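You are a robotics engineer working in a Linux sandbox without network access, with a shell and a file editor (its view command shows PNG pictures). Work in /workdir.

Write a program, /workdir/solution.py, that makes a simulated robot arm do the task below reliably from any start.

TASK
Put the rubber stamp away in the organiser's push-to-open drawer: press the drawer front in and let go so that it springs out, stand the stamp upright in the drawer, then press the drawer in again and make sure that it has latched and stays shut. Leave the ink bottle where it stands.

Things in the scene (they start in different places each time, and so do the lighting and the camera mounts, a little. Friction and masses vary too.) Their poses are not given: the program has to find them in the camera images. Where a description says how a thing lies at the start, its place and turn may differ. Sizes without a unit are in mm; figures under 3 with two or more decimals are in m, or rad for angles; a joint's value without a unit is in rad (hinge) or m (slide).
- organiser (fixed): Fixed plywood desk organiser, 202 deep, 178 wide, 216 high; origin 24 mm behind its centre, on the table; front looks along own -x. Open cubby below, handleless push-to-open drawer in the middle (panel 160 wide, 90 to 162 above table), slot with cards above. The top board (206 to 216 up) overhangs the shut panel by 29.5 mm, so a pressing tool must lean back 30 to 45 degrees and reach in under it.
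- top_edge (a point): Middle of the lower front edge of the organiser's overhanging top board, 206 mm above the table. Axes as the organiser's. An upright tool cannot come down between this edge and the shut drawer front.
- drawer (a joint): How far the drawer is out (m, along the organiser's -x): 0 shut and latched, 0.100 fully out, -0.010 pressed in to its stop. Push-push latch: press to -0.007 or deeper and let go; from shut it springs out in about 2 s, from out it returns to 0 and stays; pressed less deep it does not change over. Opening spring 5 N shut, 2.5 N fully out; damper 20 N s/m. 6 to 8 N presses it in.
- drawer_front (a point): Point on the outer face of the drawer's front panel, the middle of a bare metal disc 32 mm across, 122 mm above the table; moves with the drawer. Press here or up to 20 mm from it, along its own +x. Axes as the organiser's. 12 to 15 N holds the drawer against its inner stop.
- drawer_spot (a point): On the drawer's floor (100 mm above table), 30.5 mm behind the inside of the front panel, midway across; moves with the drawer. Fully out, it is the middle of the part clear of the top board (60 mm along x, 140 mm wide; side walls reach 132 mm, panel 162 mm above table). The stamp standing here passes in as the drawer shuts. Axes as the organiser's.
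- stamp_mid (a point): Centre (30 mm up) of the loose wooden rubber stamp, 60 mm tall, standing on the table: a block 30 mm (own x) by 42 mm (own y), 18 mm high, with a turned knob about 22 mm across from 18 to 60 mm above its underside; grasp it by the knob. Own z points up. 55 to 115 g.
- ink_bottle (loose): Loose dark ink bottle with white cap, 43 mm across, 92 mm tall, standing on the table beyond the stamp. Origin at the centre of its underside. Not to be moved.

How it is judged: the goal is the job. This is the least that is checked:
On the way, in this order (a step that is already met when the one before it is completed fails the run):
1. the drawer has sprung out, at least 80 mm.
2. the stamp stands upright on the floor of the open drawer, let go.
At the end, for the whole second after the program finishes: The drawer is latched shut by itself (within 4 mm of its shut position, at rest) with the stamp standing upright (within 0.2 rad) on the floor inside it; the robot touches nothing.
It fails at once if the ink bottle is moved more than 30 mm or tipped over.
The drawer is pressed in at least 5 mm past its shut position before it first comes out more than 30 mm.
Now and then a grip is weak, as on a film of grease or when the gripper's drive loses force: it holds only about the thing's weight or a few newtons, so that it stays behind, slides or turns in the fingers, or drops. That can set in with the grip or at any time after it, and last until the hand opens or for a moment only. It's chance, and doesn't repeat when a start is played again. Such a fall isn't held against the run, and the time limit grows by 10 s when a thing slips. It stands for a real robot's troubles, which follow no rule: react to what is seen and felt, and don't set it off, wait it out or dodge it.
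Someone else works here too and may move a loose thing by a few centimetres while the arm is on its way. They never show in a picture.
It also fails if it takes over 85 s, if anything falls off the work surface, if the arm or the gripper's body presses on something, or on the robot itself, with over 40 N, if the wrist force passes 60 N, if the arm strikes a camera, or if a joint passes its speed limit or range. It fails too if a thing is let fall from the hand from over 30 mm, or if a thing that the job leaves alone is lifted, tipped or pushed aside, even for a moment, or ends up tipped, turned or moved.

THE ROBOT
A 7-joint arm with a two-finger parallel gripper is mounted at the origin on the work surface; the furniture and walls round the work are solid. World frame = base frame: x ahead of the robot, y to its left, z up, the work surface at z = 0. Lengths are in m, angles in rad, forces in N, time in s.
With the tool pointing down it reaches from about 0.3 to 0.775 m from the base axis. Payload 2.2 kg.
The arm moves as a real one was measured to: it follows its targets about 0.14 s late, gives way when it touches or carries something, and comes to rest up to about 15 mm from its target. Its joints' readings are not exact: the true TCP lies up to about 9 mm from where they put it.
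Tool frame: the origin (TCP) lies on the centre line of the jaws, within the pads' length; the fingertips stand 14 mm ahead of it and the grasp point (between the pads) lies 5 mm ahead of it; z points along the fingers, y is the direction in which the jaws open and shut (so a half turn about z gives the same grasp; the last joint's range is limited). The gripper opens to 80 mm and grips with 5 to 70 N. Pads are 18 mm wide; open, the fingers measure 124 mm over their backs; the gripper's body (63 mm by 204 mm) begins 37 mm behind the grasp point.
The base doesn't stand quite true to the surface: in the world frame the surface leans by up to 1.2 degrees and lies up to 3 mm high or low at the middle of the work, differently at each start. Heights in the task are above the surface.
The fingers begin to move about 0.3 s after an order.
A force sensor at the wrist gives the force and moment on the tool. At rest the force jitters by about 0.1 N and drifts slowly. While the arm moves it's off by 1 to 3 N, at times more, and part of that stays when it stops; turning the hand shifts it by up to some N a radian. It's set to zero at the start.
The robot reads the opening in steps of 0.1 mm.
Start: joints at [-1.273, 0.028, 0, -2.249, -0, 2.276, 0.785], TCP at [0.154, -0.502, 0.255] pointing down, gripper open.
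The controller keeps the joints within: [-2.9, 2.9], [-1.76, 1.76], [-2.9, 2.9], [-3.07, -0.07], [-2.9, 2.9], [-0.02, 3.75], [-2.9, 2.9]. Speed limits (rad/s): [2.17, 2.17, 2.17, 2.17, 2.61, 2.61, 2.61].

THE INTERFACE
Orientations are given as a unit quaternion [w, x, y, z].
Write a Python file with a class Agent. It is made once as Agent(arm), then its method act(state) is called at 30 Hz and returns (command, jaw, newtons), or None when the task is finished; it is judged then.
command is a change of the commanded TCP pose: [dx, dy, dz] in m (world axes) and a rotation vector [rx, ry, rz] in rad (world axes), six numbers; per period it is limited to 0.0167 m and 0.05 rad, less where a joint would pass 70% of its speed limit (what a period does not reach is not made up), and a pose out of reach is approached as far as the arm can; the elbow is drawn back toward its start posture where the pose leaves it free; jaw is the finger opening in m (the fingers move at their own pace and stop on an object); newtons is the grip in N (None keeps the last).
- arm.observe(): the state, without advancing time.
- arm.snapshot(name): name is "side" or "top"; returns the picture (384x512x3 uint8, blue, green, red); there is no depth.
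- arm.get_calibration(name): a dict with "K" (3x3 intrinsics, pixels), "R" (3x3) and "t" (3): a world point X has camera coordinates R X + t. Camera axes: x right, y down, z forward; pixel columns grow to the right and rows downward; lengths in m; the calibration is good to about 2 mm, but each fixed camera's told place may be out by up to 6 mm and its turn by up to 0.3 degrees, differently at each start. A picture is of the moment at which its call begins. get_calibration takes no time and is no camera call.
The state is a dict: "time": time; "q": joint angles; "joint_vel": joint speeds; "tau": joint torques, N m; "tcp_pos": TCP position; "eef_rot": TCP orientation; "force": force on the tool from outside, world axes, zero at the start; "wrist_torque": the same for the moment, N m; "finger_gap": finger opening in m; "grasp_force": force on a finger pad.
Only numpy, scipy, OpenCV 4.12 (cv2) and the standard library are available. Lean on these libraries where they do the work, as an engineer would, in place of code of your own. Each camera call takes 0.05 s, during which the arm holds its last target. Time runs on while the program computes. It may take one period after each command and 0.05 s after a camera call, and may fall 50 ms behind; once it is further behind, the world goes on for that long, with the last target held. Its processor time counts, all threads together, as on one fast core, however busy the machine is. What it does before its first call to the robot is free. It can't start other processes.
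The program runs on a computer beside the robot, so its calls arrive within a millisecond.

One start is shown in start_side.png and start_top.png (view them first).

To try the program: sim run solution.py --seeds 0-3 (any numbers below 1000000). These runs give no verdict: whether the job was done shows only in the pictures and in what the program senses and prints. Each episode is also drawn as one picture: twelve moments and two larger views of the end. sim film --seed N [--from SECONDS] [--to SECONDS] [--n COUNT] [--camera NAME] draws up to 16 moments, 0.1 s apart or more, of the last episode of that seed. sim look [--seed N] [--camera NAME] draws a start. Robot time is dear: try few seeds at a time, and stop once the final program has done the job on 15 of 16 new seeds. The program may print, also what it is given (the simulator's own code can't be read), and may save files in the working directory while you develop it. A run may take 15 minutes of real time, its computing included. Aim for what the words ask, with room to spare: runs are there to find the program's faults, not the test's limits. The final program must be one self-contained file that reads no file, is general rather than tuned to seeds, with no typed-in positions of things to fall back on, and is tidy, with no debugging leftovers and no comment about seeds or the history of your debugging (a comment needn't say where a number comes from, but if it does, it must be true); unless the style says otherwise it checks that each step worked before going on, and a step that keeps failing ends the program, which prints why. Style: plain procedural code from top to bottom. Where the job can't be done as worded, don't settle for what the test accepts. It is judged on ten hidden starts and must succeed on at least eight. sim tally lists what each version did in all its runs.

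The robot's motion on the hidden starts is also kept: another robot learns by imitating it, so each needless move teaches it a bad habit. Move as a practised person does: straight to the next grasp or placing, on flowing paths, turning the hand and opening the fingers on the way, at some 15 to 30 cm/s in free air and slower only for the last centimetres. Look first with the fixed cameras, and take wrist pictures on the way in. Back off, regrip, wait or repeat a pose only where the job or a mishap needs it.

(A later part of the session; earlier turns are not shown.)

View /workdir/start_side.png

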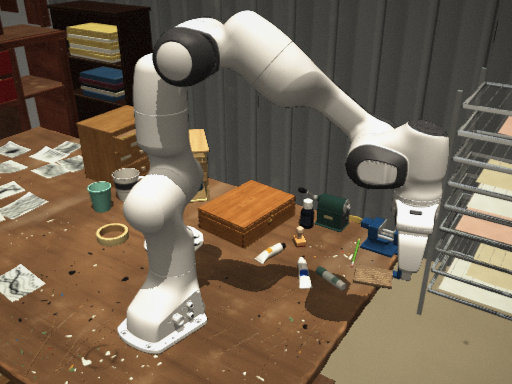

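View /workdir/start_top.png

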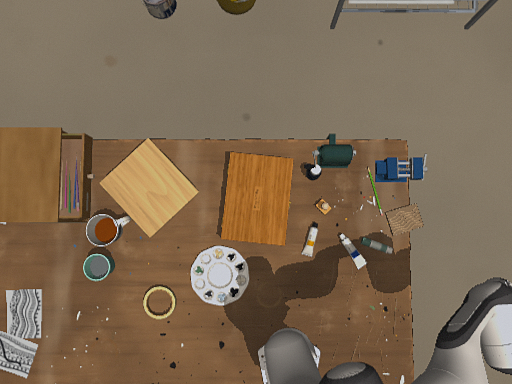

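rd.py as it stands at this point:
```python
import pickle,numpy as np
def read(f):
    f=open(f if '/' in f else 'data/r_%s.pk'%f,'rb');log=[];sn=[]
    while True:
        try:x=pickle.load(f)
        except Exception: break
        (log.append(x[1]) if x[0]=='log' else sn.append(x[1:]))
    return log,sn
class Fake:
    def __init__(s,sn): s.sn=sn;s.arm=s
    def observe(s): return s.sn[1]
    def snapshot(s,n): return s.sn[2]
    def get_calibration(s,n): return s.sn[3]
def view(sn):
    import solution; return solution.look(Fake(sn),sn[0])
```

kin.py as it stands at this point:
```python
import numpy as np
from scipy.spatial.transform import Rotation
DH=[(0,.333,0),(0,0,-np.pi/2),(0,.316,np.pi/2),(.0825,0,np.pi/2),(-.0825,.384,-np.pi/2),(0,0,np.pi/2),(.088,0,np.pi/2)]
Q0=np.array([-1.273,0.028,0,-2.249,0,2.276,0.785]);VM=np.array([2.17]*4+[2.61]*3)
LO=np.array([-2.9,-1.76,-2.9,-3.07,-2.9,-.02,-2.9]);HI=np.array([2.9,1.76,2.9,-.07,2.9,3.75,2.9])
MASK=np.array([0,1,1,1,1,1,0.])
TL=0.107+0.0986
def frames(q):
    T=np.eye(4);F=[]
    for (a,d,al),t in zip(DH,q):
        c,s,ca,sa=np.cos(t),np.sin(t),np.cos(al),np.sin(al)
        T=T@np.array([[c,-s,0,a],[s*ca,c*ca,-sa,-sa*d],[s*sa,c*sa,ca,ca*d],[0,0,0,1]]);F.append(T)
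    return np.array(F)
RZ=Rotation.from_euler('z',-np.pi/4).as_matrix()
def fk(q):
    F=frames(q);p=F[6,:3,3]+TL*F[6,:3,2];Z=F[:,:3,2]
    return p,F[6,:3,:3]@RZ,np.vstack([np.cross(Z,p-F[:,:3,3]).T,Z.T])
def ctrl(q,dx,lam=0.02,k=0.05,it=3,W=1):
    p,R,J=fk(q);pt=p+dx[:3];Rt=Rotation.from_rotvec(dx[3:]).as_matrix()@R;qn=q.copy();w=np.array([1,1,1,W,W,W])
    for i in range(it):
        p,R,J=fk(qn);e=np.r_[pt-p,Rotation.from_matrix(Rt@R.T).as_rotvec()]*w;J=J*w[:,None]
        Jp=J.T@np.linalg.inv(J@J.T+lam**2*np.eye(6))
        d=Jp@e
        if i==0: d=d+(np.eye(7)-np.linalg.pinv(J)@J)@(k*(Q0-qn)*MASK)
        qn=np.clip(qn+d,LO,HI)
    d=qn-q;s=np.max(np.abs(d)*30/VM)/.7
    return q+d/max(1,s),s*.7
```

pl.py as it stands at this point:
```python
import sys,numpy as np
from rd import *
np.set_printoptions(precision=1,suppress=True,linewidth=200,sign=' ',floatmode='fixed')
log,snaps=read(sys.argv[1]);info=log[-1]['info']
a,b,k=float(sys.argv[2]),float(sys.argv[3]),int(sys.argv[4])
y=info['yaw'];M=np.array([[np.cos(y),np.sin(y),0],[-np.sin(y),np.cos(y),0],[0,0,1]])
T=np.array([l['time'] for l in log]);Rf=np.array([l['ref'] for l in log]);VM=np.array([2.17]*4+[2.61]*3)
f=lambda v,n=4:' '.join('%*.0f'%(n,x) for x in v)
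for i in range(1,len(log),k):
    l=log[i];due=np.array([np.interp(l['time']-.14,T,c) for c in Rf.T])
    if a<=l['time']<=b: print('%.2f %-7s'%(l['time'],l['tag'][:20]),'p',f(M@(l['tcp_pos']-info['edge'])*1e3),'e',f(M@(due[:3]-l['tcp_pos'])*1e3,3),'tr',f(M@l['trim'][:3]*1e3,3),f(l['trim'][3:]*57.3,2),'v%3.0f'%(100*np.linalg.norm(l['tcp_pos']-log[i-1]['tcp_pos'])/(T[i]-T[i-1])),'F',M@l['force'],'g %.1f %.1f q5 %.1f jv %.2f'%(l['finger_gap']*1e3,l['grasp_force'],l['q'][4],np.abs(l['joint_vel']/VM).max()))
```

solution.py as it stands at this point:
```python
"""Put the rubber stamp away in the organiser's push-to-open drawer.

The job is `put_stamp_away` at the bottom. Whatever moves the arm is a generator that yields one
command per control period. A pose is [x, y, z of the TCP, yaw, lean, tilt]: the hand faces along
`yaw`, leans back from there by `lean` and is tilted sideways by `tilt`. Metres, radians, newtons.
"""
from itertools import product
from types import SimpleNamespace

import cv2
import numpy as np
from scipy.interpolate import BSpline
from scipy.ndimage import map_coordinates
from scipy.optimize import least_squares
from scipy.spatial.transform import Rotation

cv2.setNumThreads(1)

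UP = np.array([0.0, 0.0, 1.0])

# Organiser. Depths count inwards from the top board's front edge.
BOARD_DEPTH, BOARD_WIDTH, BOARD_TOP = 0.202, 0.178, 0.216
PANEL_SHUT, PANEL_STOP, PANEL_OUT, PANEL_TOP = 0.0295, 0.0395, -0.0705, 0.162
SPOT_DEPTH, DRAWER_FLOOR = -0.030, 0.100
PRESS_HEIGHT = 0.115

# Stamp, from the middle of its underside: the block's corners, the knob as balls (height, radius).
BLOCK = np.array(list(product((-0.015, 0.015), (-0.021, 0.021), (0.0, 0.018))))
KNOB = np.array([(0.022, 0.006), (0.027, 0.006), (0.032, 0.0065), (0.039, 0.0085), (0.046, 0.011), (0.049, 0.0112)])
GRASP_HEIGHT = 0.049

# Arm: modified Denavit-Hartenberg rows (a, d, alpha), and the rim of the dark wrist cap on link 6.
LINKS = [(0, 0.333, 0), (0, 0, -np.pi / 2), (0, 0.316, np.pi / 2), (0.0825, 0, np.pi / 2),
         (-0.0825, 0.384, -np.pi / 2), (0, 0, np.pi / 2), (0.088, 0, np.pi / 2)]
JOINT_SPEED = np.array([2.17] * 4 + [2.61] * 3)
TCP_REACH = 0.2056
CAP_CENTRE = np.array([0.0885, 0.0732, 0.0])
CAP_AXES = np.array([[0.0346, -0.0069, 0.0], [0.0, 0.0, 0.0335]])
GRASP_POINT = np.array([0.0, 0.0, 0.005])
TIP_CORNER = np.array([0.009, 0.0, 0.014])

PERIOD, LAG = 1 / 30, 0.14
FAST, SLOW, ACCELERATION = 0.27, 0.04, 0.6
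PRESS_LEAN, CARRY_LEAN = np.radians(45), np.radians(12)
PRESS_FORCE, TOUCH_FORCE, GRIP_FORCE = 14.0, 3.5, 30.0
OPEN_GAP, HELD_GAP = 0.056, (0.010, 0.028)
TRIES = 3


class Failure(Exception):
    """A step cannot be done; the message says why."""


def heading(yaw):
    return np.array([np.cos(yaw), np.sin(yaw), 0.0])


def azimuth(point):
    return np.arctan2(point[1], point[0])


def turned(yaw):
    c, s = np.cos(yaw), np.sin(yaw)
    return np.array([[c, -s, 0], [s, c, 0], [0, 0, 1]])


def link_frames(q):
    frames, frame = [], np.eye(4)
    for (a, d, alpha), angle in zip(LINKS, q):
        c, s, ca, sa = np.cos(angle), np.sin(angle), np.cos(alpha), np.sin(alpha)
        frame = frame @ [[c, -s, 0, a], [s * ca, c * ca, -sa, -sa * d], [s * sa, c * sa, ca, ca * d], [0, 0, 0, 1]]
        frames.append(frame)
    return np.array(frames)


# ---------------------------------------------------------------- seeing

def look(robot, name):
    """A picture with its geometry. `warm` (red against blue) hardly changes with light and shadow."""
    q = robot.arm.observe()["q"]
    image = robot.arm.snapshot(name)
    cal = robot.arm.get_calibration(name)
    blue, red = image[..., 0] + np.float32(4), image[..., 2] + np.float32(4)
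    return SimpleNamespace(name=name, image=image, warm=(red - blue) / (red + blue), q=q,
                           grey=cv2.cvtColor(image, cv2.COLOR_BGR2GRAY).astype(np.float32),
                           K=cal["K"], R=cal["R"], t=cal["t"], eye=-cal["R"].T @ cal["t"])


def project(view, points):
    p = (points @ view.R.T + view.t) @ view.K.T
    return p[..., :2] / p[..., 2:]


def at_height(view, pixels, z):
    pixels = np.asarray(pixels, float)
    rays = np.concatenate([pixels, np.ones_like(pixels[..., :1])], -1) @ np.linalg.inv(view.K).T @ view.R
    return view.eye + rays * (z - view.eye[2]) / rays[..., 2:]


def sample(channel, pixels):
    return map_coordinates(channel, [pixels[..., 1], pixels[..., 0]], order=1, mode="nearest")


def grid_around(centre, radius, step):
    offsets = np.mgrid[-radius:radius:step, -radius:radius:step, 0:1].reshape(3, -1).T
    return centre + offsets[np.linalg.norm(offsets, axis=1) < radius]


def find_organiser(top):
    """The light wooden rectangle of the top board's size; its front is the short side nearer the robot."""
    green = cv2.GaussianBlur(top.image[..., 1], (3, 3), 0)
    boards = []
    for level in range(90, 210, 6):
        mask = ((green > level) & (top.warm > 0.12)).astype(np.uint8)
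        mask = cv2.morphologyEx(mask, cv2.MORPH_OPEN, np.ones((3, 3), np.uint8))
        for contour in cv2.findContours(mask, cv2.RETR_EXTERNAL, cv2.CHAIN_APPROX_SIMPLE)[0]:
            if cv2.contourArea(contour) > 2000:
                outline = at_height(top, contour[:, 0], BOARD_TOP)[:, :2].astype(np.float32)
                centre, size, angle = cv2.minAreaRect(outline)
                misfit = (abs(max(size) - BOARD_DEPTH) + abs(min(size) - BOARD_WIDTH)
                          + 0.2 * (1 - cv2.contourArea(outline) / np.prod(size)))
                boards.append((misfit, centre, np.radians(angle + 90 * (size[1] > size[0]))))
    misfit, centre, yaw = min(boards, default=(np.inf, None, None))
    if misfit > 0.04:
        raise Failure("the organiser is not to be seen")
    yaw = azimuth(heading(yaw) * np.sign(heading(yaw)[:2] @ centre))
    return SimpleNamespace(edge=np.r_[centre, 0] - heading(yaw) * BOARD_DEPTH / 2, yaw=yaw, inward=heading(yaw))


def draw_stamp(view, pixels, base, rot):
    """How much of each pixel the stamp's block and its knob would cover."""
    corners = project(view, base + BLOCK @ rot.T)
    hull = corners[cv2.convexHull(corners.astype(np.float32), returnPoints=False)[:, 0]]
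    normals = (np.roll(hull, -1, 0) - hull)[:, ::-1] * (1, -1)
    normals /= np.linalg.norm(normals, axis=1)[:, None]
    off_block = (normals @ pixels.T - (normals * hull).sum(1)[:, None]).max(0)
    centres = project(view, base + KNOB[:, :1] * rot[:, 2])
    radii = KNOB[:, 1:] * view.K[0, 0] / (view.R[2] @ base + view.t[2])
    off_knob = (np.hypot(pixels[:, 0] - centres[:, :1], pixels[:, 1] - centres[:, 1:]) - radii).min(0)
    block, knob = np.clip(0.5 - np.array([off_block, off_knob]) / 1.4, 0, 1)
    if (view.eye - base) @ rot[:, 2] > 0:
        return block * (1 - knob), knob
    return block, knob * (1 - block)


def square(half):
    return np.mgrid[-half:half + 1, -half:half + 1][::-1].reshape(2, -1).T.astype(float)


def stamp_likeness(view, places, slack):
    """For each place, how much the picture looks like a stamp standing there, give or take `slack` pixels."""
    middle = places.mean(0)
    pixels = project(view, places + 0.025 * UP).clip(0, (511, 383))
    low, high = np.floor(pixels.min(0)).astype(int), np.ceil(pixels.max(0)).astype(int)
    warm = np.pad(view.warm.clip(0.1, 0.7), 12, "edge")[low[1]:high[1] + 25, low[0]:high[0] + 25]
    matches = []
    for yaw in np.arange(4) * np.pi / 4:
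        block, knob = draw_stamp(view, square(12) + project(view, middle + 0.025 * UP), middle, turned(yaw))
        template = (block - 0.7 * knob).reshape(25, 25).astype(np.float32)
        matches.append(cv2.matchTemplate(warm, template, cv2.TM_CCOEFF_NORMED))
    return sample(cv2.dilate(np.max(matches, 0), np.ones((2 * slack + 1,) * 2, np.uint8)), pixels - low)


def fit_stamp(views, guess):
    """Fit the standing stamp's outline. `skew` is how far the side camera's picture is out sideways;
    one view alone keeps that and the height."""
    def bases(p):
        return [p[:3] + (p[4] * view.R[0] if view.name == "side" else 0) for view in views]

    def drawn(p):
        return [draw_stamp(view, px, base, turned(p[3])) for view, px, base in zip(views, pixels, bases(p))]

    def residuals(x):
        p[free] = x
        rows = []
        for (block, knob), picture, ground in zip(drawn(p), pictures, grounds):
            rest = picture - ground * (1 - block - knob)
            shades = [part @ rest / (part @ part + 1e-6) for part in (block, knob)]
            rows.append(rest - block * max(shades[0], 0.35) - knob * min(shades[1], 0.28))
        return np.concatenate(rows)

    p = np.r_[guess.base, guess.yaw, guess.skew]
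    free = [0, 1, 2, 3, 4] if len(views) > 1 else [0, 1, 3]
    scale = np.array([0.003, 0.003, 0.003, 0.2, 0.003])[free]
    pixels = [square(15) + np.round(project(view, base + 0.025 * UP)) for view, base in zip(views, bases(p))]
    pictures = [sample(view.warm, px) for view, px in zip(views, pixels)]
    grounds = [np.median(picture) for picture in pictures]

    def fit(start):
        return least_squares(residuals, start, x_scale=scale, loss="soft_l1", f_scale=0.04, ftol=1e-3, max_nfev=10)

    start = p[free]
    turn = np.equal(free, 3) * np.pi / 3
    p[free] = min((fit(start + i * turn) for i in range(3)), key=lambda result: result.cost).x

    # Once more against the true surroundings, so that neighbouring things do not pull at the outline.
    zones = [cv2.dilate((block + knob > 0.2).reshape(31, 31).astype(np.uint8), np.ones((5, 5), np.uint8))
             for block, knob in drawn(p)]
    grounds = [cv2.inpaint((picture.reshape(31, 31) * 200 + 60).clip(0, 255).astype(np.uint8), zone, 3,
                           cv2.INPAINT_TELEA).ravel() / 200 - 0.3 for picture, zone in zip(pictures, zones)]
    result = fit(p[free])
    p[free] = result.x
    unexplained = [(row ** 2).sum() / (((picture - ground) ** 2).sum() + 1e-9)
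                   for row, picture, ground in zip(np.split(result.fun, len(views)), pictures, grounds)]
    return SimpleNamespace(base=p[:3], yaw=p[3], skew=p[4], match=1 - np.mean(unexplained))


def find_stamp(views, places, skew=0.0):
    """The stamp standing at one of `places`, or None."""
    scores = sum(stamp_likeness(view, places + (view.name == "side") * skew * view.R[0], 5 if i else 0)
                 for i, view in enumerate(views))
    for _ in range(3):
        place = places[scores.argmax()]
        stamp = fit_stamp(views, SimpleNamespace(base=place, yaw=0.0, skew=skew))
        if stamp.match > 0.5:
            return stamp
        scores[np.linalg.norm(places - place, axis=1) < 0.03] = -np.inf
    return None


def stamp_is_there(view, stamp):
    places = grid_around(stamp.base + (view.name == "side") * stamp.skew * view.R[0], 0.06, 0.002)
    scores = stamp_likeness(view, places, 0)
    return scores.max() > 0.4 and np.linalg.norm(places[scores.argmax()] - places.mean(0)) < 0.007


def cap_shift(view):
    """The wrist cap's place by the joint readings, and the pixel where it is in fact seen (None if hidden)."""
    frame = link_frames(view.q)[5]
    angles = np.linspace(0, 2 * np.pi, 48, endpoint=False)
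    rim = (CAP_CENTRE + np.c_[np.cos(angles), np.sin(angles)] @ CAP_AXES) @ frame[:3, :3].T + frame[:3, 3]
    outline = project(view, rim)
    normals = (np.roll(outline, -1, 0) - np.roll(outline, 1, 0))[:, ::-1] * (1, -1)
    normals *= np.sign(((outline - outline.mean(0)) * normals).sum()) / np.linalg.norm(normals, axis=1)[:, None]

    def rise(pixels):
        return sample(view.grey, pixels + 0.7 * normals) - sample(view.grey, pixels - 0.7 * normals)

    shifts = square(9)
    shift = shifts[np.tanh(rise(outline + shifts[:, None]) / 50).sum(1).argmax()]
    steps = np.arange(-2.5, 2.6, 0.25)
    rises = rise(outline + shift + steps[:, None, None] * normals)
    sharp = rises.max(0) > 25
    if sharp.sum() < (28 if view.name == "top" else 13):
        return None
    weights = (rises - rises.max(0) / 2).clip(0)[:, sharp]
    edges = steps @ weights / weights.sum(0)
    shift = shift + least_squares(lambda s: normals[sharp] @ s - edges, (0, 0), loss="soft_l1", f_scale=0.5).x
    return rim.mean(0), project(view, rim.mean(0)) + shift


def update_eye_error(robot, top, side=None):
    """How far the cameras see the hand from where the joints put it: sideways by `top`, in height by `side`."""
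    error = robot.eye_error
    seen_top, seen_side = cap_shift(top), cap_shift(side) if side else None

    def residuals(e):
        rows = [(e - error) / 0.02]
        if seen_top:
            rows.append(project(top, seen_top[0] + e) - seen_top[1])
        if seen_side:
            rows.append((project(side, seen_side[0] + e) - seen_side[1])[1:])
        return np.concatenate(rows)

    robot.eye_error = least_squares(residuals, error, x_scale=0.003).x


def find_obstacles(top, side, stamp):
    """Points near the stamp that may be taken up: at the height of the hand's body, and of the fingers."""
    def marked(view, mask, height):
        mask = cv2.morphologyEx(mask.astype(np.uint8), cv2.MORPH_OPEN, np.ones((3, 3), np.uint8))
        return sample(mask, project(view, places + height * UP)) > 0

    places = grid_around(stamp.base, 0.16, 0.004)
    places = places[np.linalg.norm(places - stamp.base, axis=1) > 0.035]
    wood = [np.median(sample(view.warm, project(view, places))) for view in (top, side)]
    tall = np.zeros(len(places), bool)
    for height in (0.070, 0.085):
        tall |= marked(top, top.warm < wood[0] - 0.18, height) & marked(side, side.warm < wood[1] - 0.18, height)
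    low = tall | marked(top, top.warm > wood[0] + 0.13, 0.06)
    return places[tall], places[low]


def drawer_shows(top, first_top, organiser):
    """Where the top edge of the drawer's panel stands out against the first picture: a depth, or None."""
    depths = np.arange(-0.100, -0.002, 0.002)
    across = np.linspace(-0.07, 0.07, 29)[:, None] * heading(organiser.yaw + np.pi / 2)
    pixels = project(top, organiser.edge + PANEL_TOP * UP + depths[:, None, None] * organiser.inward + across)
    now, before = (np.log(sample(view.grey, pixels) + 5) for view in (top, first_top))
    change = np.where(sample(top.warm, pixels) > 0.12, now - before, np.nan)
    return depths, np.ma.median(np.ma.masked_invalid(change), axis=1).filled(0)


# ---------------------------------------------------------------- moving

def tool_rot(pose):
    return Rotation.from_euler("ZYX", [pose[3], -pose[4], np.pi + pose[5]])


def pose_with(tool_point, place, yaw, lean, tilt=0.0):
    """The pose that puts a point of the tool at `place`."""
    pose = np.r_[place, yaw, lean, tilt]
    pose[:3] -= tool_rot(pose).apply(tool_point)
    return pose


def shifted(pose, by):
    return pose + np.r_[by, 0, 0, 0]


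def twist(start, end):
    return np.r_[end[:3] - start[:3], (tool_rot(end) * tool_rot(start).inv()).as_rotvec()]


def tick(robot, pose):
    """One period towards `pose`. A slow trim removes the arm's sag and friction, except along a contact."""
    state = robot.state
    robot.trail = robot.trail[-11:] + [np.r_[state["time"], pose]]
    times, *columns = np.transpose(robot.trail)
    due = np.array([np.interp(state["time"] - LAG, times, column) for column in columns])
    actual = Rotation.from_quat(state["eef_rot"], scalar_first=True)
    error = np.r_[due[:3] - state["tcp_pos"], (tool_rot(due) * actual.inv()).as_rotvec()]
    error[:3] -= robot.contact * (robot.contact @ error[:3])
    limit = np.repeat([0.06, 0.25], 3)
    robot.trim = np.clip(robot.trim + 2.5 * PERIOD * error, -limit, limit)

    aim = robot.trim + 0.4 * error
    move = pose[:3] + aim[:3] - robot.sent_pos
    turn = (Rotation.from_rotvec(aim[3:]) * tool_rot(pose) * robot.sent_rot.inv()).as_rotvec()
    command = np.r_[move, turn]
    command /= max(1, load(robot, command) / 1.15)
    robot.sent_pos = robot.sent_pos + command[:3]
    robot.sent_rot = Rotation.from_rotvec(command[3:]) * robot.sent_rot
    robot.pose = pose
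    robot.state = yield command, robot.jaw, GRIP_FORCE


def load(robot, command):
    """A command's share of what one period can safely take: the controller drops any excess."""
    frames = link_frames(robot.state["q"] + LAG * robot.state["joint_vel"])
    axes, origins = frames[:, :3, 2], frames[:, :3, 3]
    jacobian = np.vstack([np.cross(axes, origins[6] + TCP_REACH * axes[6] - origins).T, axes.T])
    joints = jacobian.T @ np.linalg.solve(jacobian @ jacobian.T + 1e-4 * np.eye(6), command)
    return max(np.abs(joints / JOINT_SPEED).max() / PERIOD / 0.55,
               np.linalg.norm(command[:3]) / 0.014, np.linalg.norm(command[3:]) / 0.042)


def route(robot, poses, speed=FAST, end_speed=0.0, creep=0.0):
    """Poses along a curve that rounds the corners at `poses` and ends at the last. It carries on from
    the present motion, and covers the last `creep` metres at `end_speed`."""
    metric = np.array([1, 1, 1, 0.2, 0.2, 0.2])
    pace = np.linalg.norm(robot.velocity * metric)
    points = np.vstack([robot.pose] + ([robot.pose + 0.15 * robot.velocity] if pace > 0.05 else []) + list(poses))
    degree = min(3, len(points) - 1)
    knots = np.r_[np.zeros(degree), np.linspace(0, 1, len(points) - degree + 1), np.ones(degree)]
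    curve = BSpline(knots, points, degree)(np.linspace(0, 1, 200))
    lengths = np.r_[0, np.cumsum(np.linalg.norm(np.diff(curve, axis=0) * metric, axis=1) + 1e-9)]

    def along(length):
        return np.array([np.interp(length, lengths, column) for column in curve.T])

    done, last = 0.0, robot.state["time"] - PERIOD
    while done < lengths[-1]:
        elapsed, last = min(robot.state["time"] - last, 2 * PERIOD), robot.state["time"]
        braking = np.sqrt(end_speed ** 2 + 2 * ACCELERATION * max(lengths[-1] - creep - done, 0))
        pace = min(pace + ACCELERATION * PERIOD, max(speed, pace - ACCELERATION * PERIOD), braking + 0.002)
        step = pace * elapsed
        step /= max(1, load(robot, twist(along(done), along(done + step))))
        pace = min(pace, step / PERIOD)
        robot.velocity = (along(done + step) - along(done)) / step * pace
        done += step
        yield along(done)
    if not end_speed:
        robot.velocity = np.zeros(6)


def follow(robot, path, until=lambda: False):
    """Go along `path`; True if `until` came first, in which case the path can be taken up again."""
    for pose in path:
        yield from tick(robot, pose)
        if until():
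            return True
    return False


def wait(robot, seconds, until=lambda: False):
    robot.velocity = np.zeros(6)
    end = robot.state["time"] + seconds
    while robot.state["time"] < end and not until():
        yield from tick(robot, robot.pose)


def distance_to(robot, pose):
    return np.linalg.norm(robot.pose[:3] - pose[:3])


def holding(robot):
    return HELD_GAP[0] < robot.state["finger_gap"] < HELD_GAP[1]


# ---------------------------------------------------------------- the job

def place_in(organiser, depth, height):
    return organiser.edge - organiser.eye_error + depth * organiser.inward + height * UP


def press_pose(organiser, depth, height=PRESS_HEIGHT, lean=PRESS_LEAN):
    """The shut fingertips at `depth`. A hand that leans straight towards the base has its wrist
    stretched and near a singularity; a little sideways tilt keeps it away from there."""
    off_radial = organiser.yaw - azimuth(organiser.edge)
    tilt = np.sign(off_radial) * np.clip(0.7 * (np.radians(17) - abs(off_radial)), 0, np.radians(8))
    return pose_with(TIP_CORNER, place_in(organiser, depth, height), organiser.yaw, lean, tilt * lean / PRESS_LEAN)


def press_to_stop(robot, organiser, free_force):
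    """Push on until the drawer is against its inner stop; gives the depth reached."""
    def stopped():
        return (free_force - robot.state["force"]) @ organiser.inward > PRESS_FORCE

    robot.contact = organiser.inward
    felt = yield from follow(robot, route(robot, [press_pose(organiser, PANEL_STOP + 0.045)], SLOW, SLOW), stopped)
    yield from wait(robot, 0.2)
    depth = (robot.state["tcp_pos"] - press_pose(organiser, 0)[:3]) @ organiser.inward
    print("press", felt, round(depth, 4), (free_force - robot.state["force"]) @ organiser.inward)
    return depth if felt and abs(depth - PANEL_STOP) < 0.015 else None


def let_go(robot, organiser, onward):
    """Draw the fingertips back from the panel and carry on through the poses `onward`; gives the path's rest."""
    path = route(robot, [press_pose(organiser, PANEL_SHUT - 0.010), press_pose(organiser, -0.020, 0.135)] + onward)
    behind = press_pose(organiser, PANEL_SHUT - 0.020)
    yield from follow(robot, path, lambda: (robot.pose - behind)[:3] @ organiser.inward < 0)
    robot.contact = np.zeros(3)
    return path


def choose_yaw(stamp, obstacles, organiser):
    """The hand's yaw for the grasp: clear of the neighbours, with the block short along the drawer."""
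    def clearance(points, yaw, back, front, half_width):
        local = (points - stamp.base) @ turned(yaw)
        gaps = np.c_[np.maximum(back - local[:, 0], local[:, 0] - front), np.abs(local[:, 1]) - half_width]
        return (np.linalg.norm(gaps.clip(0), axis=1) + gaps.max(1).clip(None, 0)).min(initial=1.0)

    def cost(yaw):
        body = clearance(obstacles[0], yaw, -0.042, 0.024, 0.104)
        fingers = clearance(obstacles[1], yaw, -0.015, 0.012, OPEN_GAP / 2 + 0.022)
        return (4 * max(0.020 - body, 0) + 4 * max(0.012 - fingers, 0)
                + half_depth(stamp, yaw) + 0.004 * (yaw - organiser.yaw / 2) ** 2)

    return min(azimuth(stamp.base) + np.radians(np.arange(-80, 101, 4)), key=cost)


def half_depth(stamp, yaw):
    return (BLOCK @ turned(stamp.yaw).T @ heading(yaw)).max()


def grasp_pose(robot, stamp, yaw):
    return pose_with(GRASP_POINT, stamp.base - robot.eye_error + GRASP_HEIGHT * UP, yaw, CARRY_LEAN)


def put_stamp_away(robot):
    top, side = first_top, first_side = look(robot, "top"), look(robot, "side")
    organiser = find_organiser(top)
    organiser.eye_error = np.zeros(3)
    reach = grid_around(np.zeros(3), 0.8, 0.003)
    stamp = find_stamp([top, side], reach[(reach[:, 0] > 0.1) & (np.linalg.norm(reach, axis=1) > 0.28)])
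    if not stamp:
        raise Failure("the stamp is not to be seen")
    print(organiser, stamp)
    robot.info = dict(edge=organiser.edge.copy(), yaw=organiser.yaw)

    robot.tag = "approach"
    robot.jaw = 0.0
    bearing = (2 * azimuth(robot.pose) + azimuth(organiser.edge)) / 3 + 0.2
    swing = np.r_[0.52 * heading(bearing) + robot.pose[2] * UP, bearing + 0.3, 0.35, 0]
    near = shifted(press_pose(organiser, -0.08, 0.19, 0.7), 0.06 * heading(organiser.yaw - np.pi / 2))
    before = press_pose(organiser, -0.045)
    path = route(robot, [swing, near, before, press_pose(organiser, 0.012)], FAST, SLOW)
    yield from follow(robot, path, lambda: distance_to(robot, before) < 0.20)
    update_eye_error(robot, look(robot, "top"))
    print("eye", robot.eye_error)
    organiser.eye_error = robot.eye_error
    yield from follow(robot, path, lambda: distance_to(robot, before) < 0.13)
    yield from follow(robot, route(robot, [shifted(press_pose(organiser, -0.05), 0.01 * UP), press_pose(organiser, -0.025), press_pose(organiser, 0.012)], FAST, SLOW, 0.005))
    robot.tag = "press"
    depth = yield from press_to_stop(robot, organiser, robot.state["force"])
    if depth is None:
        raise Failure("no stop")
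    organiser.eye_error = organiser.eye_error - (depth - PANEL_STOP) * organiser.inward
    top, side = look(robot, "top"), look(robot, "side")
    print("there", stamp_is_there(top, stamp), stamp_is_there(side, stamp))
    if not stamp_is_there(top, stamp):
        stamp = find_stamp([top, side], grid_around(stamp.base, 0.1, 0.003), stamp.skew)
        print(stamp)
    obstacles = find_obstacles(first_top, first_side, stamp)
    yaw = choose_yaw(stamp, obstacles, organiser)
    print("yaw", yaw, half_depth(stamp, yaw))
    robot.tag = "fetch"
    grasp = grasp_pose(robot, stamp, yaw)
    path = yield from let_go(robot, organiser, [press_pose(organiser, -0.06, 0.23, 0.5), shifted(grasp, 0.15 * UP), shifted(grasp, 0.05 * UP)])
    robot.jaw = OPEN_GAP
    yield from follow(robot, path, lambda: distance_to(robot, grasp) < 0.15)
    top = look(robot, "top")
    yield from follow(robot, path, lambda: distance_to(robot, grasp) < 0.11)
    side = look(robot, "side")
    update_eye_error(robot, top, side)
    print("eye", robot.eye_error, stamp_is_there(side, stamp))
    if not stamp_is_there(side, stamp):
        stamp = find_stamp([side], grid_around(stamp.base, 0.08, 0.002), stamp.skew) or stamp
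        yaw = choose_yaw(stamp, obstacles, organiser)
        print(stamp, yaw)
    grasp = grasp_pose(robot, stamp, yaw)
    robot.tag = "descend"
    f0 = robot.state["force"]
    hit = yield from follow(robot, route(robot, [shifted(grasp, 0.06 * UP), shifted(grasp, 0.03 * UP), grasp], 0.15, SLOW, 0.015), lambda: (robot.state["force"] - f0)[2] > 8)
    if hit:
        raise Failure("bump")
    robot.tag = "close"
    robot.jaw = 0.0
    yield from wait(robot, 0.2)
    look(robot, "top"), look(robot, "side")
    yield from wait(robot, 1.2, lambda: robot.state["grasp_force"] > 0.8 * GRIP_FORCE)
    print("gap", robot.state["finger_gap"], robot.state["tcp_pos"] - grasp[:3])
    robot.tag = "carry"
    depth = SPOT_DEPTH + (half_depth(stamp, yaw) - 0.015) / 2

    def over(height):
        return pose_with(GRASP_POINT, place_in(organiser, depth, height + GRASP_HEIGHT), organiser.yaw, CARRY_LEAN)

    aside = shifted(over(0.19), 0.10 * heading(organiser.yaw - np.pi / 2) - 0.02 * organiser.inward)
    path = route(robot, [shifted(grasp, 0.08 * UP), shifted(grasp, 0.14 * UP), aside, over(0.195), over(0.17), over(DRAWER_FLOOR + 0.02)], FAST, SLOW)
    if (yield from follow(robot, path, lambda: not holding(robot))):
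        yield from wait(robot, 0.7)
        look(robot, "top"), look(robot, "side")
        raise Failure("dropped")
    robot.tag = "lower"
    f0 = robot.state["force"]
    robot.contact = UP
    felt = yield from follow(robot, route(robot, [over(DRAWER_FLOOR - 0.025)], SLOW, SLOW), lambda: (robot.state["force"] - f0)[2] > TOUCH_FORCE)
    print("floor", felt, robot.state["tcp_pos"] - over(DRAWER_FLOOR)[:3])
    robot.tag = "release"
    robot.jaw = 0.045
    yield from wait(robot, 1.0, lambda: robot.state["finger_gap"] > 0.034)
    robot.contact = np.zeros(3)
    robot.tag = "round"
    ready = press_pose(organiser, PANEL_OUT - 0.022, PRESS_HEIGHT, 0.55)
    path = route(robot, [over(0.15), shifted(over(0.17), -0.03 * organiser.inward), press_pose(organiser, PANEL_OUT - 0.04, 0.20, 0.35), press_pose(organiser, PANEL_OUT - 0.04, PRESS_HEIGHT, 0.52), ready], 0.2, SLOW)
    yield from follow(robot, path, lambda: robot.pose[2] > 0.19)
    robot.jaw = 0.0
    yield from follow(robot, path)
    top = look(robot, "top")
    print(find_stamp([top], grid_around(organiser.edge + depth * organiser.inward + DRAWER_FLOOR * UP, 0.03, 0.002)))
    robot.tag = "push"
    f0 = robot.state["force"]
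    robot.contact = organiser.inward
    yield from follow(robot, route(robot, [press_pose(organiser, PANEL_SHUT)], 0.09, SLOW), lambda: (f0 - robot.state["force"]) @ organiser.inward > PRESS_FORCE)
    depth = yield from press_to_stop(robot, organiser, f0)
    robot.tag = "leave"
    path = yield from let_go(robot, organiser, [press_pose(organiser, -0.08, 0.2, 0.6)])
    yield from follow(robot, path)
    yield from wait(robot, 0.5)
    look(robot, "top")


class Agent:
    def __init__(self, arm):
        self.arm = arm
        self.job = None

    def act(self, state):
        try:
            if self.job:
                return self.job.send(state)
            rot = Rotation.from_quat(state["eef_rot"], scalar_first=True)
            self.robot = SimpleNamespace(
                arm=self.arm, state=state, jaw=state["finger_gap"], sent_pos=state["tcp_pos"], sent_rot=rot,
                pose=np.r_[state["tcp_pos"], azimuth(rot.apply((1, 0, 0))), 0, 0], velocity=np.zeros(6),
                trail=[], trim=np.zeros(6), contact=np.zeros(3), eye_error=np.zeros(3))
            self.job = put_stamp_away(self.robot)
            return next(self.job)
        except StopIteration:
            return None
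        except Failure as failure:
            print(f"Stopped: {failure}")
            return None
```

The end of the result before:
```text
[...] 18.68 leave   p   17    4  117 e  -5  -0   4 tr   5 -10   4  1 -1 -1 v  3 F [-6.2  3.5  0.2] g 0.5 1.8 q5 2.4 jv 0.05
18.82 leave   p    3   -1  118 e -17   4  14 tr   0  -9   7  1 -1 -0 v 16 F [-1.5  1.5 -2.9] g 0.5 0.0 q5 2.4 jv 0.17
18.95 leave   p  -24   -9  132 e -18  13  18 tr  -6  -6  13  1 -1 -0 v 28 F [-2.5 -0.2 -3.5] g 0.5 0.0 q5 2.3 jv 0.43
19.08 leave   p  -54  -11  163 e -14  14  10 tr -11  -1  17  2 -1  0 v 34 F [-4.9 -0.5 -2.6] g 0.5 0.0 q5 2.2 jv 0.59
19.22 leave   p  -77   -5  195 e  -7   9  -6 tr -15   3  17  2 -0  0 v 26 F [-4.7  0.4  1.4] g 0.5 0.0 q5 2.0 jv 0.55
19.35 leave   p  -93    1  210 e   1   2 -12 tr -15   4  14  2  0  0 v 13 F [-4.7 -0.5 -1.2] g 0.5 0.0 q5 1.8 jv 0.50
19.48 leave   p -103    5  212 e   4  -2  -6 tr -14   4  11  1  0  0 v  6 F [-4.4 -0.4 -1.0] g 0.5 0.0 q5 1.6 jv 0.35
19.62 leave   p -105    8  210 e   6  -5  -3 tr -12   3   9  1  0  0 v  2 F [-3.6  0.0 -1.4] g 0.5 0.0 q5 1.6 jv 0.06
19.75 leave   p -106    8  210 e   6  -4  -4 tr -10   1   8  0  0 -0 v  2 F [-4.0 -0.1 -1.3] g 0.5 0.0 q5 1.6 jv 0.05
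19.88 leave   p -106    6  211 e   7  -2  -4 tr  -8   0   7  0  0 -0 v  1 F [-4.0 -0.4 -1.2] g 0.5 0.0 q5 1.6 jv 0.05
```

```bash
cd /workdir; cat > dyn.py <<'E'
from rd import *
from kin import *
import sys
from scipy.signal import savgol_filter
np.set_printoptions(precision=4,suppress=True,linewidth=200)
S=[]
for name in sys.argv[1:]:
    log,_=read(name);T=np.array([l['time'] for l in log]);Q=np.array([l['q'] for l in log]);V=np.array([l['joint_vel'] for l in log])
    A=np.gradient(V,T,axis=0)
    for i in range(3,len(log)-3):
        l=log[i];
        if l['tag'] in('press','push','release','lower') or l['grasp_force']>.2 and l['finger_gap']<.005 or T[i]-T[i-3]>.11 or T[i+1]-T[i]>.04: continue
        p,R,J=fk(Q[i])
        E=[np.r_[log[i-d]['sent']-p,(Rotation.from_quat(log[i-d]['sent_rot'])*Rotation.from_matrix(R).inv()).as_rotvec()] for d in (1,2,3)]
        S.append((J,V[i],A[i],E,T[i]))
J=np.array([s[0] for s in S]);V=np.array([s[1] for s in S]);A=np.array([s[2] for s in S]);E=np.array([s[3] for s in S]);t=np.array([s[4] for s in S])
W=np.array([1,1,1,.2,.2,.2])
mv=np.abs(V).max(1)>.1
for d in range(3):
  for v0 in (.01,.04):
    X=np.concatenate([J*V[:,None],J*np.tanh(V/v0)[:,None],J*A[:,None],J],2)*W[:,None];y=E[:,d]*W
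    c=np.linalg.lstsq(X[mv].reshape(-1,28),y[mv].ravel(),rcond=None)[0];r=y-X@c
    print(d,v0,r[mv].std(0)*1e3);
    if v0==.04:print(c.reshape(4,7))
print((E[:,0]-.12*np.einsum('nij,nj->ni',J,V))[mv].std(0)*W*1e3)
E
python3 dyn.py 182622 194961
```

```text
0 0.01 [5.7025 2.8724 4.6269 2.6977 2.1175 1.869 ]
0 0.04 [5.6215 2.831  4.588  2.6798 2.1277 1.8653]
[[ 0.1328  0.1573  0.1301  0.1676  0.1153  0.1851  0.115 ]
 [ 0.0015  0.0173  0.0007  0.0111  0.0098  0.0007  0.0179]
 [ 0.0088  0.0128  0.0088  0.0134  0.0034  0.0107  0.0036]
 [-0.0121 -0.0181  0.0101 -0.0119 -0.0017 -0.0022 -0.0008]]
1 0.01 [5.3476 2.6336 4.2417 2.5366 1.9743 1.8305]
1 0.04 [5.2723 2.6023 4.1927 2.5219 1.9844 1.8262]
[[ 0.1021  0.1355  0.0966  0.1434  0.0846  0.1551  0.0848]
 [ 0.0008  0.015   0.0013  0.0097  0.0093  0.0008  0.0169]
 [ 0.006   0.0093  0.0057  0.0095  0.0015  0.0074  0.0014]
 [-0.0093 -0.0177  0.0073 -0.011  -0.0016 -0.0022 -0.0007]]
2 0.01 [5.1507 2.6162 4.1204 2.4518 1.9067 1.8354]
2 0.04 [5.0787 2.5931 4.0737 2.44   1.9168 1.83  ]
[[ 0.0705  0.1109  0.0627  0.1167  0.0525  0.1239  0.0531]
 [ 0.0004  0.0129  0.0017  0.0085  0.0088  0.0008  0.0162]
 [ 0.0036  0.0061  0.003   0.0059 -0.      0.0043 -0.0003]
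 [-0.0066 -0.0175  0.0046 -0.0104 -0.0016 -0.0023 -0.0007]]
[10.2692  7.5625 10.1493  2.6083  2.2384  2.8251]
```

```bash
cd /workdir; cat >> dyn.py <<'E'
print('----')
Kq=np.diag([40,30,50,25,35,25,10.])
for kx in (0,.3,1,3):
  Kx=np.diag([750,750,750,15,15,15.])*kx
  C=np.array([j@np.linalg.inv(Kq+j.T@Kx@j) for j in J])
  for d in (1,):
    X=np.concatenate([J*V[:,None],C*np.tanh(V/.03)[:,None],C*A[:,None],C],2)*W[:,None];y=E[:,d]*W
    c=np.linalg.lstsq(X[mv].reshape(-1,28),y[mv].ravel(),rcond=None)[0];r=y-X@c
    print(kx,d,r[mv].std(0)*1e3);print(c.reshape(4,7))
    if kx==1: R=r
for i in range(0,len(t),10): print('%.1f'%t[i],mv[i],(R[i]*1e3).round(0))
E
python3 dyn.py 182622 194961 | sed -n '/----/,$p'
```

```text
----
0 1 [5.2962 2.6058 4.2005 2.5254 1.9789 1.8278]
[[ 0.1021  0.1365  0.0967  0.1442  0.0849  0.1553  0.0853]
 [ 0.0331  0.4287  0.0622  0.232   0.3129  0.0206  0.1649]
 [ 0.2389  0.279   0.2835  0.2374  0.0529  0.1851  0.0144]
 [-0.3709 -0.5311  0.3633 -0.2758 -0.0587 -0.0547 -0.0072]]
0.3 1 [3.0005 2.1992 2.8652 1.5117 1.1302 1.3571]
[[ 0.0947  0.1073  0.0883  0.1156  0.086   0.113   0.0886]
 [ 0.4749  1.7095  0.5299  1.1513  0.7099  0.1355  0.3035]
 [ 0.5551  0.7302  0.8093  0.4975 -0.044  -0.0067 -0.0143]
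 [-0.8291 -0.9313  0.7675 -0.237   0.0279 -0.0098 -0.0291]]
1 1 [3.0103 2.4285 3.1731 1.7474 1.2876 1.2822]
[[ 0.0961  0.1096  0.0913  0.1211  0.0838  0.1137  0.0853]
 [ 0.85    2.9172  1.0133  1.6144  0.8643  0.0967  0.4812]
 [ 1.1842  1.2543  1.8051  0.6822 -0.1628 -0.095  -0.0329]
 [-1.1849 -1.7602  0.9871 -0.0588  0.0003 -0.0066 -0.0437]]
3 1 [3.2373 2.8576 3.4566 2.0919 1.707  1.3808]
[[ 0.0996  0.1145  0.0966  0.1287  0.0844  0.1209  0.0851]
 [ 0.4109  6.302   0.668   1.9936  0.7633 -0.1141  0.8256]
 [ 1.5643  2.6291  2.7473  0.9325 -0.2654 -0.1634 -0.0271]
 [-1.2449 -4.1891  1.3634  0.6662 -0.1055  0.0608 -0.0748]]
0.4 False [ 3. -2. -3.  1.  0.  2.]
0.7 True [ 2. -3.  0.  4.  1.  0.]
1.1 True [-3. -3. -1.  2.  1.  1.]
1.4 True [ 2. -4. -1.  2.  1.  1.]
1.7 True [ 3. -3. -2.  2.  1.  1.]
2.0 True [ 3. -2. -1.  1.  1.  1.]
2.4 True [ 1. -0.  1.  1. -0.  1.]
2.7 True [-3. -0. -1. -1. -0.  0.]
3.0 True [ 0. -1.  0. -1. -1. -1.]
3.6 True [-1.  2. -1.  1.  0.  1.]
3.9 True [-0.  0. -3. -1.  1.  0.]
4.2 True [ 3. -2. -4. -3. -0.  1.]
6.6 True [-8.  2. -3.  1.  2.  2.]
6.9 True [ 3.  2.  3. -3. -2. -2.]
7.3 True [-1. -0.  2. -2. -1. -0.]
7.6 True [-1. -1. -1. -2.  1. -0.]
7.9 True [-4. -5.  3. -1. -2. -1.]
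8.4 True [-2. -6. -3. -0.  1. -2.]
9.0 True [ 2. -1.  2. -1.  1. -1.]
9.3 True [ 1. -4.  6. -2. -1. -2.]
9.9 False [ 1. -6. -4. -3.  2.  0.]
10.2 False [-2. -3. -1. -3.  2. -3.]
10.5 True [ 1. -1.  4.  2. -0. -1.]
10.9 True [-9.  3. -5.  0.  2. -0.]
11.2 True [-1. -5.  1.  1.  2.  0.]
11.5 True [ 2. -2.  3.  1.  2. -0.]
11.9 True [-1. -1.  2.  0.  1. -0.]
12.2 True [-3. -1.  3.  0. -0. -0.]
12.5 True [-0. -2.  1.  1. -1. -0.]
13.9 False [-0.  2. -0.  0.  0. -1.]
14.2 True [ 1.  3.  7.  1.  1. -1.]
14.6 True [-6. -2. -7. -0.  2. -1.]
14.9 True [-2.  3. 10. -0.  0. -1.]
15.2 True [-0. -3. -1. -1.  0. -2.]
15.6 True [-1. -0. -2. -2.  1. -1.]
15.9 True [ 3. -5. -0. -3.  0. -1.]
19.1 True [-6.  7.  5.  6. -3.  5.]
19.4 True [-1.  1.  2.  0. -0. -0.]
19.8 True [ 3. -1. -1. -4.  1. -1.]
0.6 True [ 3. -4. -1.  4.  2.  0.]
0.9 True [-3. -3. -0.  2.  1.  1.]
1.3 True [ 1. -4. -1.  2.  0.  1.]
1.6 True [ 2. -4. -2.  3.  1.  1.]
1.9 True [ 3. -3. -2.  2.  1.  1.]
2.3 True [ 1. -0.  1.  1. -0.  1.]
2.6 True [-1. -0. -0. -0. -0.  0.]
2.9 True [ 0.  0.  2. -2. -2.  0.]
3.3 True [-1.  1. -2. -1.  0.  1.]
3.8 True [-1.  1. -1.  0.  0.  1.]
4.1 True [ 0.  0. -2. -1.  0.  0.]
4.5 True [ 2. -2. -4. -4.  1. -2.]
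6.8 True [-6.  0. -4. -1.  1.  1.]
7.1 True [ 3.  2.  2. -1. -2. -2.]
7.4 True [-0.  0.  0. -0. -0. -1.]
7.8 True [ 0.  1.  0.  0.  1. -1.]
8.5 True [-1. -4. -6. -1.  0. -2.]
8.8 True [ 2.  0.  0. -0. -0. -1.]
9.1 True [ 1.  0.  3. -0. -2. -2.]
9.7 False [ 3. -2. -5. -2. -1. -3.]
10.0 True [-1. -1. -3. -2. -1. -0.]
10.4 True [ 1.  3.  4.  2. -2. -2.]
10.7 True [-9. -0. -5. -1. -0.  1.]
11.0 True [-0. -0.  6. -0. -3. -0.]
11.4 True [-1.  1. -1. -0. -0.  1.]
11.7 True [-0.  1.  2. -0. -1.  3.]
12.0 True [ 0.  0.  1.  0. -0. -1.]
12.4 True [ 4.  0.  9.  0. -1. -3.]
13.9 True [ 3.  5.  4. -1.  1. -0.]
14.2 True [ -6.  -1. -10.  -1.   5.   0.]
14.5 True [-1.  3.  6. -2. -0. -0.]
14.9 True [-1. -1.  1. -1. -1. -1.]
15.2 True [-2.  2. -1. -3.  0. -0.]
18.7 True [-1.  5.  7. -0. -1.  1.]
19.0 True [-7.  0. -0.  2.  0.  2.]
19.3 True [ 1. -0.  2. -1. -2. -0.]
```

```bash
cd /workdir; python3 - <<'E'
s=open('solution.py').read()
a=s.index('def tick(');b=s.index('def route(')
s=s[:a]+'''def jacobian_ahead(state):
    """The tool's Jacobian where the joints' targets are, a little ahead of the joints themselves."""
    frames = link_frames(state["q"] + LAG * state["joint_vel"])
    axes, origins = frames[:, :3, 2], frames[:, :3, 3]
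    return np.vstack([np.cross(axes, origins[6] + TCP_REACH * axes[6] - origins).T, axes.T])


def joint_steps(jacobian, motion):
    return jacobian.T @ np.linalg.solve(jacobian @ jacobian.T + 1e-4 * np.eye(6), motion)


def effort(jacobian, motion):
    """A motion's share of what one period can safely take: the controller drops any excess."""
    return max(np.abs(joint_steps(jacobian, motion) / JOINT_SPEED).max() / PERIOD / 0.55,
               np.linalg.norm(motion[:3]) / 0.014, np.linalg.norm(motion[3:]) / 0.042)


def tick(robot, pose):
    """One period towards `pose`. The target leads by what friction will hold back, and a slow trim
    removes the remaining error, except along a contact."""
    state = robot.state
    jacobian = jacobian_ahead(state)
    steps = joint_steps(jacobian, twist(robot.pose, pose))
    robot.drag += (np.sign(steps) - robot.drag) * np.minimum(np.abs(steps) / 0.004, 0.3)
    stiffness = JOINT_STIFFNESS + jacobian.T @ TOOL_STIFFNESS @ jacobian
    lead = jacobian @ np.linalg.solve(stiffness, JOINT_FRICTION * robot.drag)

    robot.trail = robot.trail[-11:] + [np.r_[state["time"], pose]]
    times, *columns = np.transpose(robot.trail)
    due = np.array([np.interp(state["time"] - LAG, times, column) for column in columns])
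    actual = Rotation.from_quat(state["eef_rot"], scalar_first=True)
    error = np.r_[due[:3] - state["tcp_pos"], (tool_rot(due) * actual.inv()).as_rotvec()]
    error[:3] -= robot.contact * (robot.contact @ error[:3])
    limit = np.repeat([0.05, 0.25], 3)
    robot.trim = np.clip(robot.trim + 2.0 * PERIOD * error, -limit, limit)

    aim = lead + robot.trim + 0.4 * error
    move = pose[:3] + aim[:3] - robot.sent_pos
    turn = (Rotation.from_rotvec(aim[3:]) * tool_rot(pose) * robot.sent_rot.inv()).as_rotvec()
    command = np.r_[move, turn]
    command /= max(1, effort(jacobian, command) / 1.15)
    robot.sent_pos = robot.sent_pos + command[:3]
    robot.sent_rot = Rotation.from_rotvec(command[3:]) * robot.sent_rot
    robot.pose = pose
    robot.state = yield command, robot.jaw, GRIP_FORCE


'''+s[b:]
s=s.replace("load(robot, twist(along","effort(jacobian_ahead(robot.state), twist(along")
s=s.replace("TCP_REACH = 0.2056\n","""JOINT_FRICTION = np.array([0.6, 2.0, 0.7, 1.25, 0.7, 0.1, 0.35])
JOINT_STIFFNESS = np.diag([40.0, 30, 50, 25, 35, 25, 10])
TOOL_STIFFNESS = np.diag([375.0, 375, 375, 7.5, 7.5, 7.5])
TCP_REACH = 0.2056
""").replace("trail=[], ","trail=[], drag=np.zeros(7), ").replace("PERIOD, LAG = 1 / 30, 0.14","PERIOD, LAG = 1 / 30, 0.15")
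s=s.replace("pictures = [sample(view.warm, px) for","pictures = [sample(view.warm, px).clip(0.08) for")
open('solution.py','w').write(s)
E
sed -i "s/l\['time'\]-.14/l['time']-.15/" pl.py
cat solution.py wrap.py > dev.py; sim run dev.py --seeds 2-7 | sed 's/np.float64//g'
```

```text
seed 2: ran (22.01 s, 0.19 s of it while the program computed)
  peaks (forces smoothed over 0.04 s; joint_speed as a share of its limit): {'wrist_N': 17.99, 'joint_speed': 0.64}; upsets: ['stamp was moved 19 mm at 8.4 s']
  printed:
    log /workdir/data/r_176701.pk
    namespace(edge=array([0.4313, 0.2929, 0.    ]), yaw=(0.7218590679507655), inward=array([0.7506, 0.6608, 0.    ]), eye_error=array([0., 0., 0.])) namespace(base=array([ 0.4753, -0.1535,  0.0027]), yaw=(2.664023118428036), skew=(-0.0062145137680846415), match=(0.7703823287234288))
    eye [ 0.0047 -0.0025  0.    ]
    press True 0.0366 14.42995240110806
    there True True
    yaw 0.03672196485110801 0.02338990255637596
    eye [ 0.0038 -0.002   0.0062] False
    namespace(base=array([ 0.4922, -0.162 ,  0.0027]), yaw=(-0.5171031915138808), skew=(-0.0062145137680846415), match=(0.6975187606360411)) 1.0084322554976914
    gap 0.021033000000000003 [ 0.002   0.0001 -0.0012]
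    floor True [ 0.0002 -0.0049  0.    ]
    namespace(base=array([0.4182, 0.2479, 0.1   ]), yaw=(3.0628015947138922), skew=(0.0), match=(0.5610528047087284))
    press True 0.039 11.904426960337652
seed 3: ran (20.86 s, 0.21 s of it while the program computed)
  peaks (forces smoothed over 0.04 s; joint_speed as a share of its limit): {'wrist_N': 15.48, 'joint_speed': 0.58}; upsets: ['stamp was moved 25 mm at 1.9 s']
  printed:
    log /workdir/data/r_193483.pk
    namespace(edge=array([0.4711, 0.2883, 0.    ]), yaw=(0.8790013514948993), inward=array([0.6379, 0.7701, 0.    ]), eye_error=array([0., 0., 0.])) namespace(base=array([ 0.4558, -0.1223, -0.0021]), yaw=(1.3048565586527887), skew=(-0.002788912065179362), match=(0.693484152632182))
    eye [ 0.0014 -0.007   0.0008]
    press True 0.0422 14.754817611316032
    there False False
    namespace(base=array([ 0.4431, -0.1006, -0.0022]), yaw=(1.3101202231320104), skew=(-0.0021003759859142984), match=(0.793604420796861))
    yaw 0.6843386688732039 0.024457932822149142
    eye [ 0.0011 -0.008   0.0007] True
    gap 0.021033000000000003 [ 0.0027  0.0005 -0.0023]
    floor True [-0.0023 -0.0004 -0.0027]
    namespace(base=array([0.4805, 0.258 , 0.1   ]), yaw=(0.9567505702536573), skew=(0.0), match=(0.5428511124609009))
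    press True 0.0392 12.040318866421746
seed 4: ran (21.67 s, 0.15 s of it while the program computed)
  peaks (forces smoothed over 0.04 s; joint_speed as a share of its limit): {'wrist_N': 21.66, 'joint_speed': 0.7}
  printed:
    log /workdir/data/r_203802.pk
    namespace(edge=array([0.411 , 0.2993, 0.    ]), yaw=(0.7376364997757492), inward=array([0.7401, 0.6725, 0.    ]), eye_error=array([0., 0., 0.])) namespace(base=array([ 0.4237, -0.2005,  0.0038]), yaw=(1.3017143595741023), skew=(0.004469997263885376), match=(0.7416771730422796))
    eye [-0.0034  0.0009  0.0002]
    press True 0.0393 13.942027574306902
    there True True
    yaw -0.2325809243820222 0.021533406201237688
    eye [-0.0054 -0.0013 -0.0022] True
    gap 0.02091 [ 0.0019 -0.0007 -0.0024]
    floor True [-0.0008 -0.0048  0.0017]
    namespace(base=array([0.3913, 0.2799, 0.1   ]), yaw=(2.2100185675205077), skew=(0.0), match=(0.8205219454054966))
    press True 0.0392 17.91343733475963
seed 5: ran (21.89 s, 0.17 s of it while the program computed)
  peaks (forces smoothed over 0.04 s; joint_speed as a share of its limit): {'wrist_N': 15.89, 'joint_speed': 0.59}
  printed:
    log /workdir/data/r_170358.pk
    namespace(edge=array([0.4618, 0.2599, 0.    ]), yaw=(0.7647024056713063), inward=array([0.7216, 0.6923, 0.    ]), eye_error=array([0., 0., 0.])) namespace(base=array([ 0.4029, -0.2362, -0.0018]), yaw=(2.5191304579983385), skew=(-4.489091509071245e-05), match=(0.7570358982829908))
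    eye [ 0.0001 -0.002   0.0002]
    press True 0.0414 14.909914024764262
    there True True
    yaw -0.6001455565069308 0.015464875433482472
    eye [-0.0012 -0.0023  0.0046] True
    gap 0.021033000000000003 [ 0.0021 -0.0008 -0.0022]
    floor True [-0.0029 -0.0005 -0.0006]
    namespace(base=array([0.4519, 0.2075, 0.1   ]), yaw=(-0.09157076075078302), skew=(0.0), match=(0.5237895397969949))
    press True 0.0392 13.079158213824396
seed 6: ran (21.51 s, 0.12 s of it while the program computed)
  peaks (forces smoothed over 0.04 s; joint_speed as a share of its limit): {'wrist_N': 20.37, 'joint_speed': 0.72}
  printed:
    log /workdir/data/r_180516.pk
    namespace(edge=array([0.4112, 0.27  , 0.    ]), yaw=(0.7938431803721441), inward=array([0.7011, 0.7131, 0.    ]), eye_error=array([0., 0., 0.])) namespace(base=array([ 0.4445, -0.1157,  0.0101]), yaw=(0.6114329457185552), skew=(-0.0013959874814221539), match=(0.8135585976896209))
    eye [ 0.0011 -0.0048  0.0005]
    press True 0.0381 16.04611264261349
    there True True
    yaw 0.37372319625078654 0.019523222733076624
    eye [ 0.0009 -0.005   0.007 ] True
    gap 0.021156 [ 0.0031  0.0002 -0.002 ]
    floor True [-0.0004 -0.006   0.0025]
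    namespace(base=array([0.3887, 0.2486, 0.1   ]), yaw=(1.022934475263971), skew=(0.0), match=(0.8624816616829534))
    press True 0.0406 19.376321689390366
seed 7: ran (20.62 s, 0.21 s of it while the program computed)
  peaks (forces smoothed over 0.04 s; joint_speed as a share of its limit): {'wrist_N': 14.21, 'joint_speed': 0.58}
  printed:
    log /workdir/data/r_195682.pk
    namespace(edge=array([0.4702, 0.2465, 0.    ]), yaw=(0.8593174618249328), inward=array([0.653 , 0.7574, 0.    ]), eye_error=array([0., 0., 0.])) namespace(base=array([ 0.4948, -0.1517,  0.0008]), yaw=(1.1963732194100591), skew=(-0.006976595297249633), match=(0.6120319899042339))
    eye [ 0.0014 -0.0039  0.0006]
    press True 0.0394 14.094342900746058
    there True True
    yaw -0.2975269537005582 0.022090249813894926
    eye [ 0.0011 -0.0049  0.002 ] True
    gap 0.021033000000000003 [ 0.0016 -0.0005 -0.0021]
    floor True [-0.0028 -0.0036  0.0027]
    None
    press True 0.0392 11.373638390970175
seed 2 drawn, picture: /workdir/pics/film_18_2.png
seed 3 drawn, picture: /workdir/pics/film_18_3.png
seed 4 drawn, picture: /workdir/pics/film_18_4.png
seed 5 drawn, picture: /workdir/pics/film_18_5.png
seed 6 drawn, picture: /workdir/pics/film_18_6.png
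seed 7 drawn, picture: /workdir/pics/film_18_7.png
6 run
```

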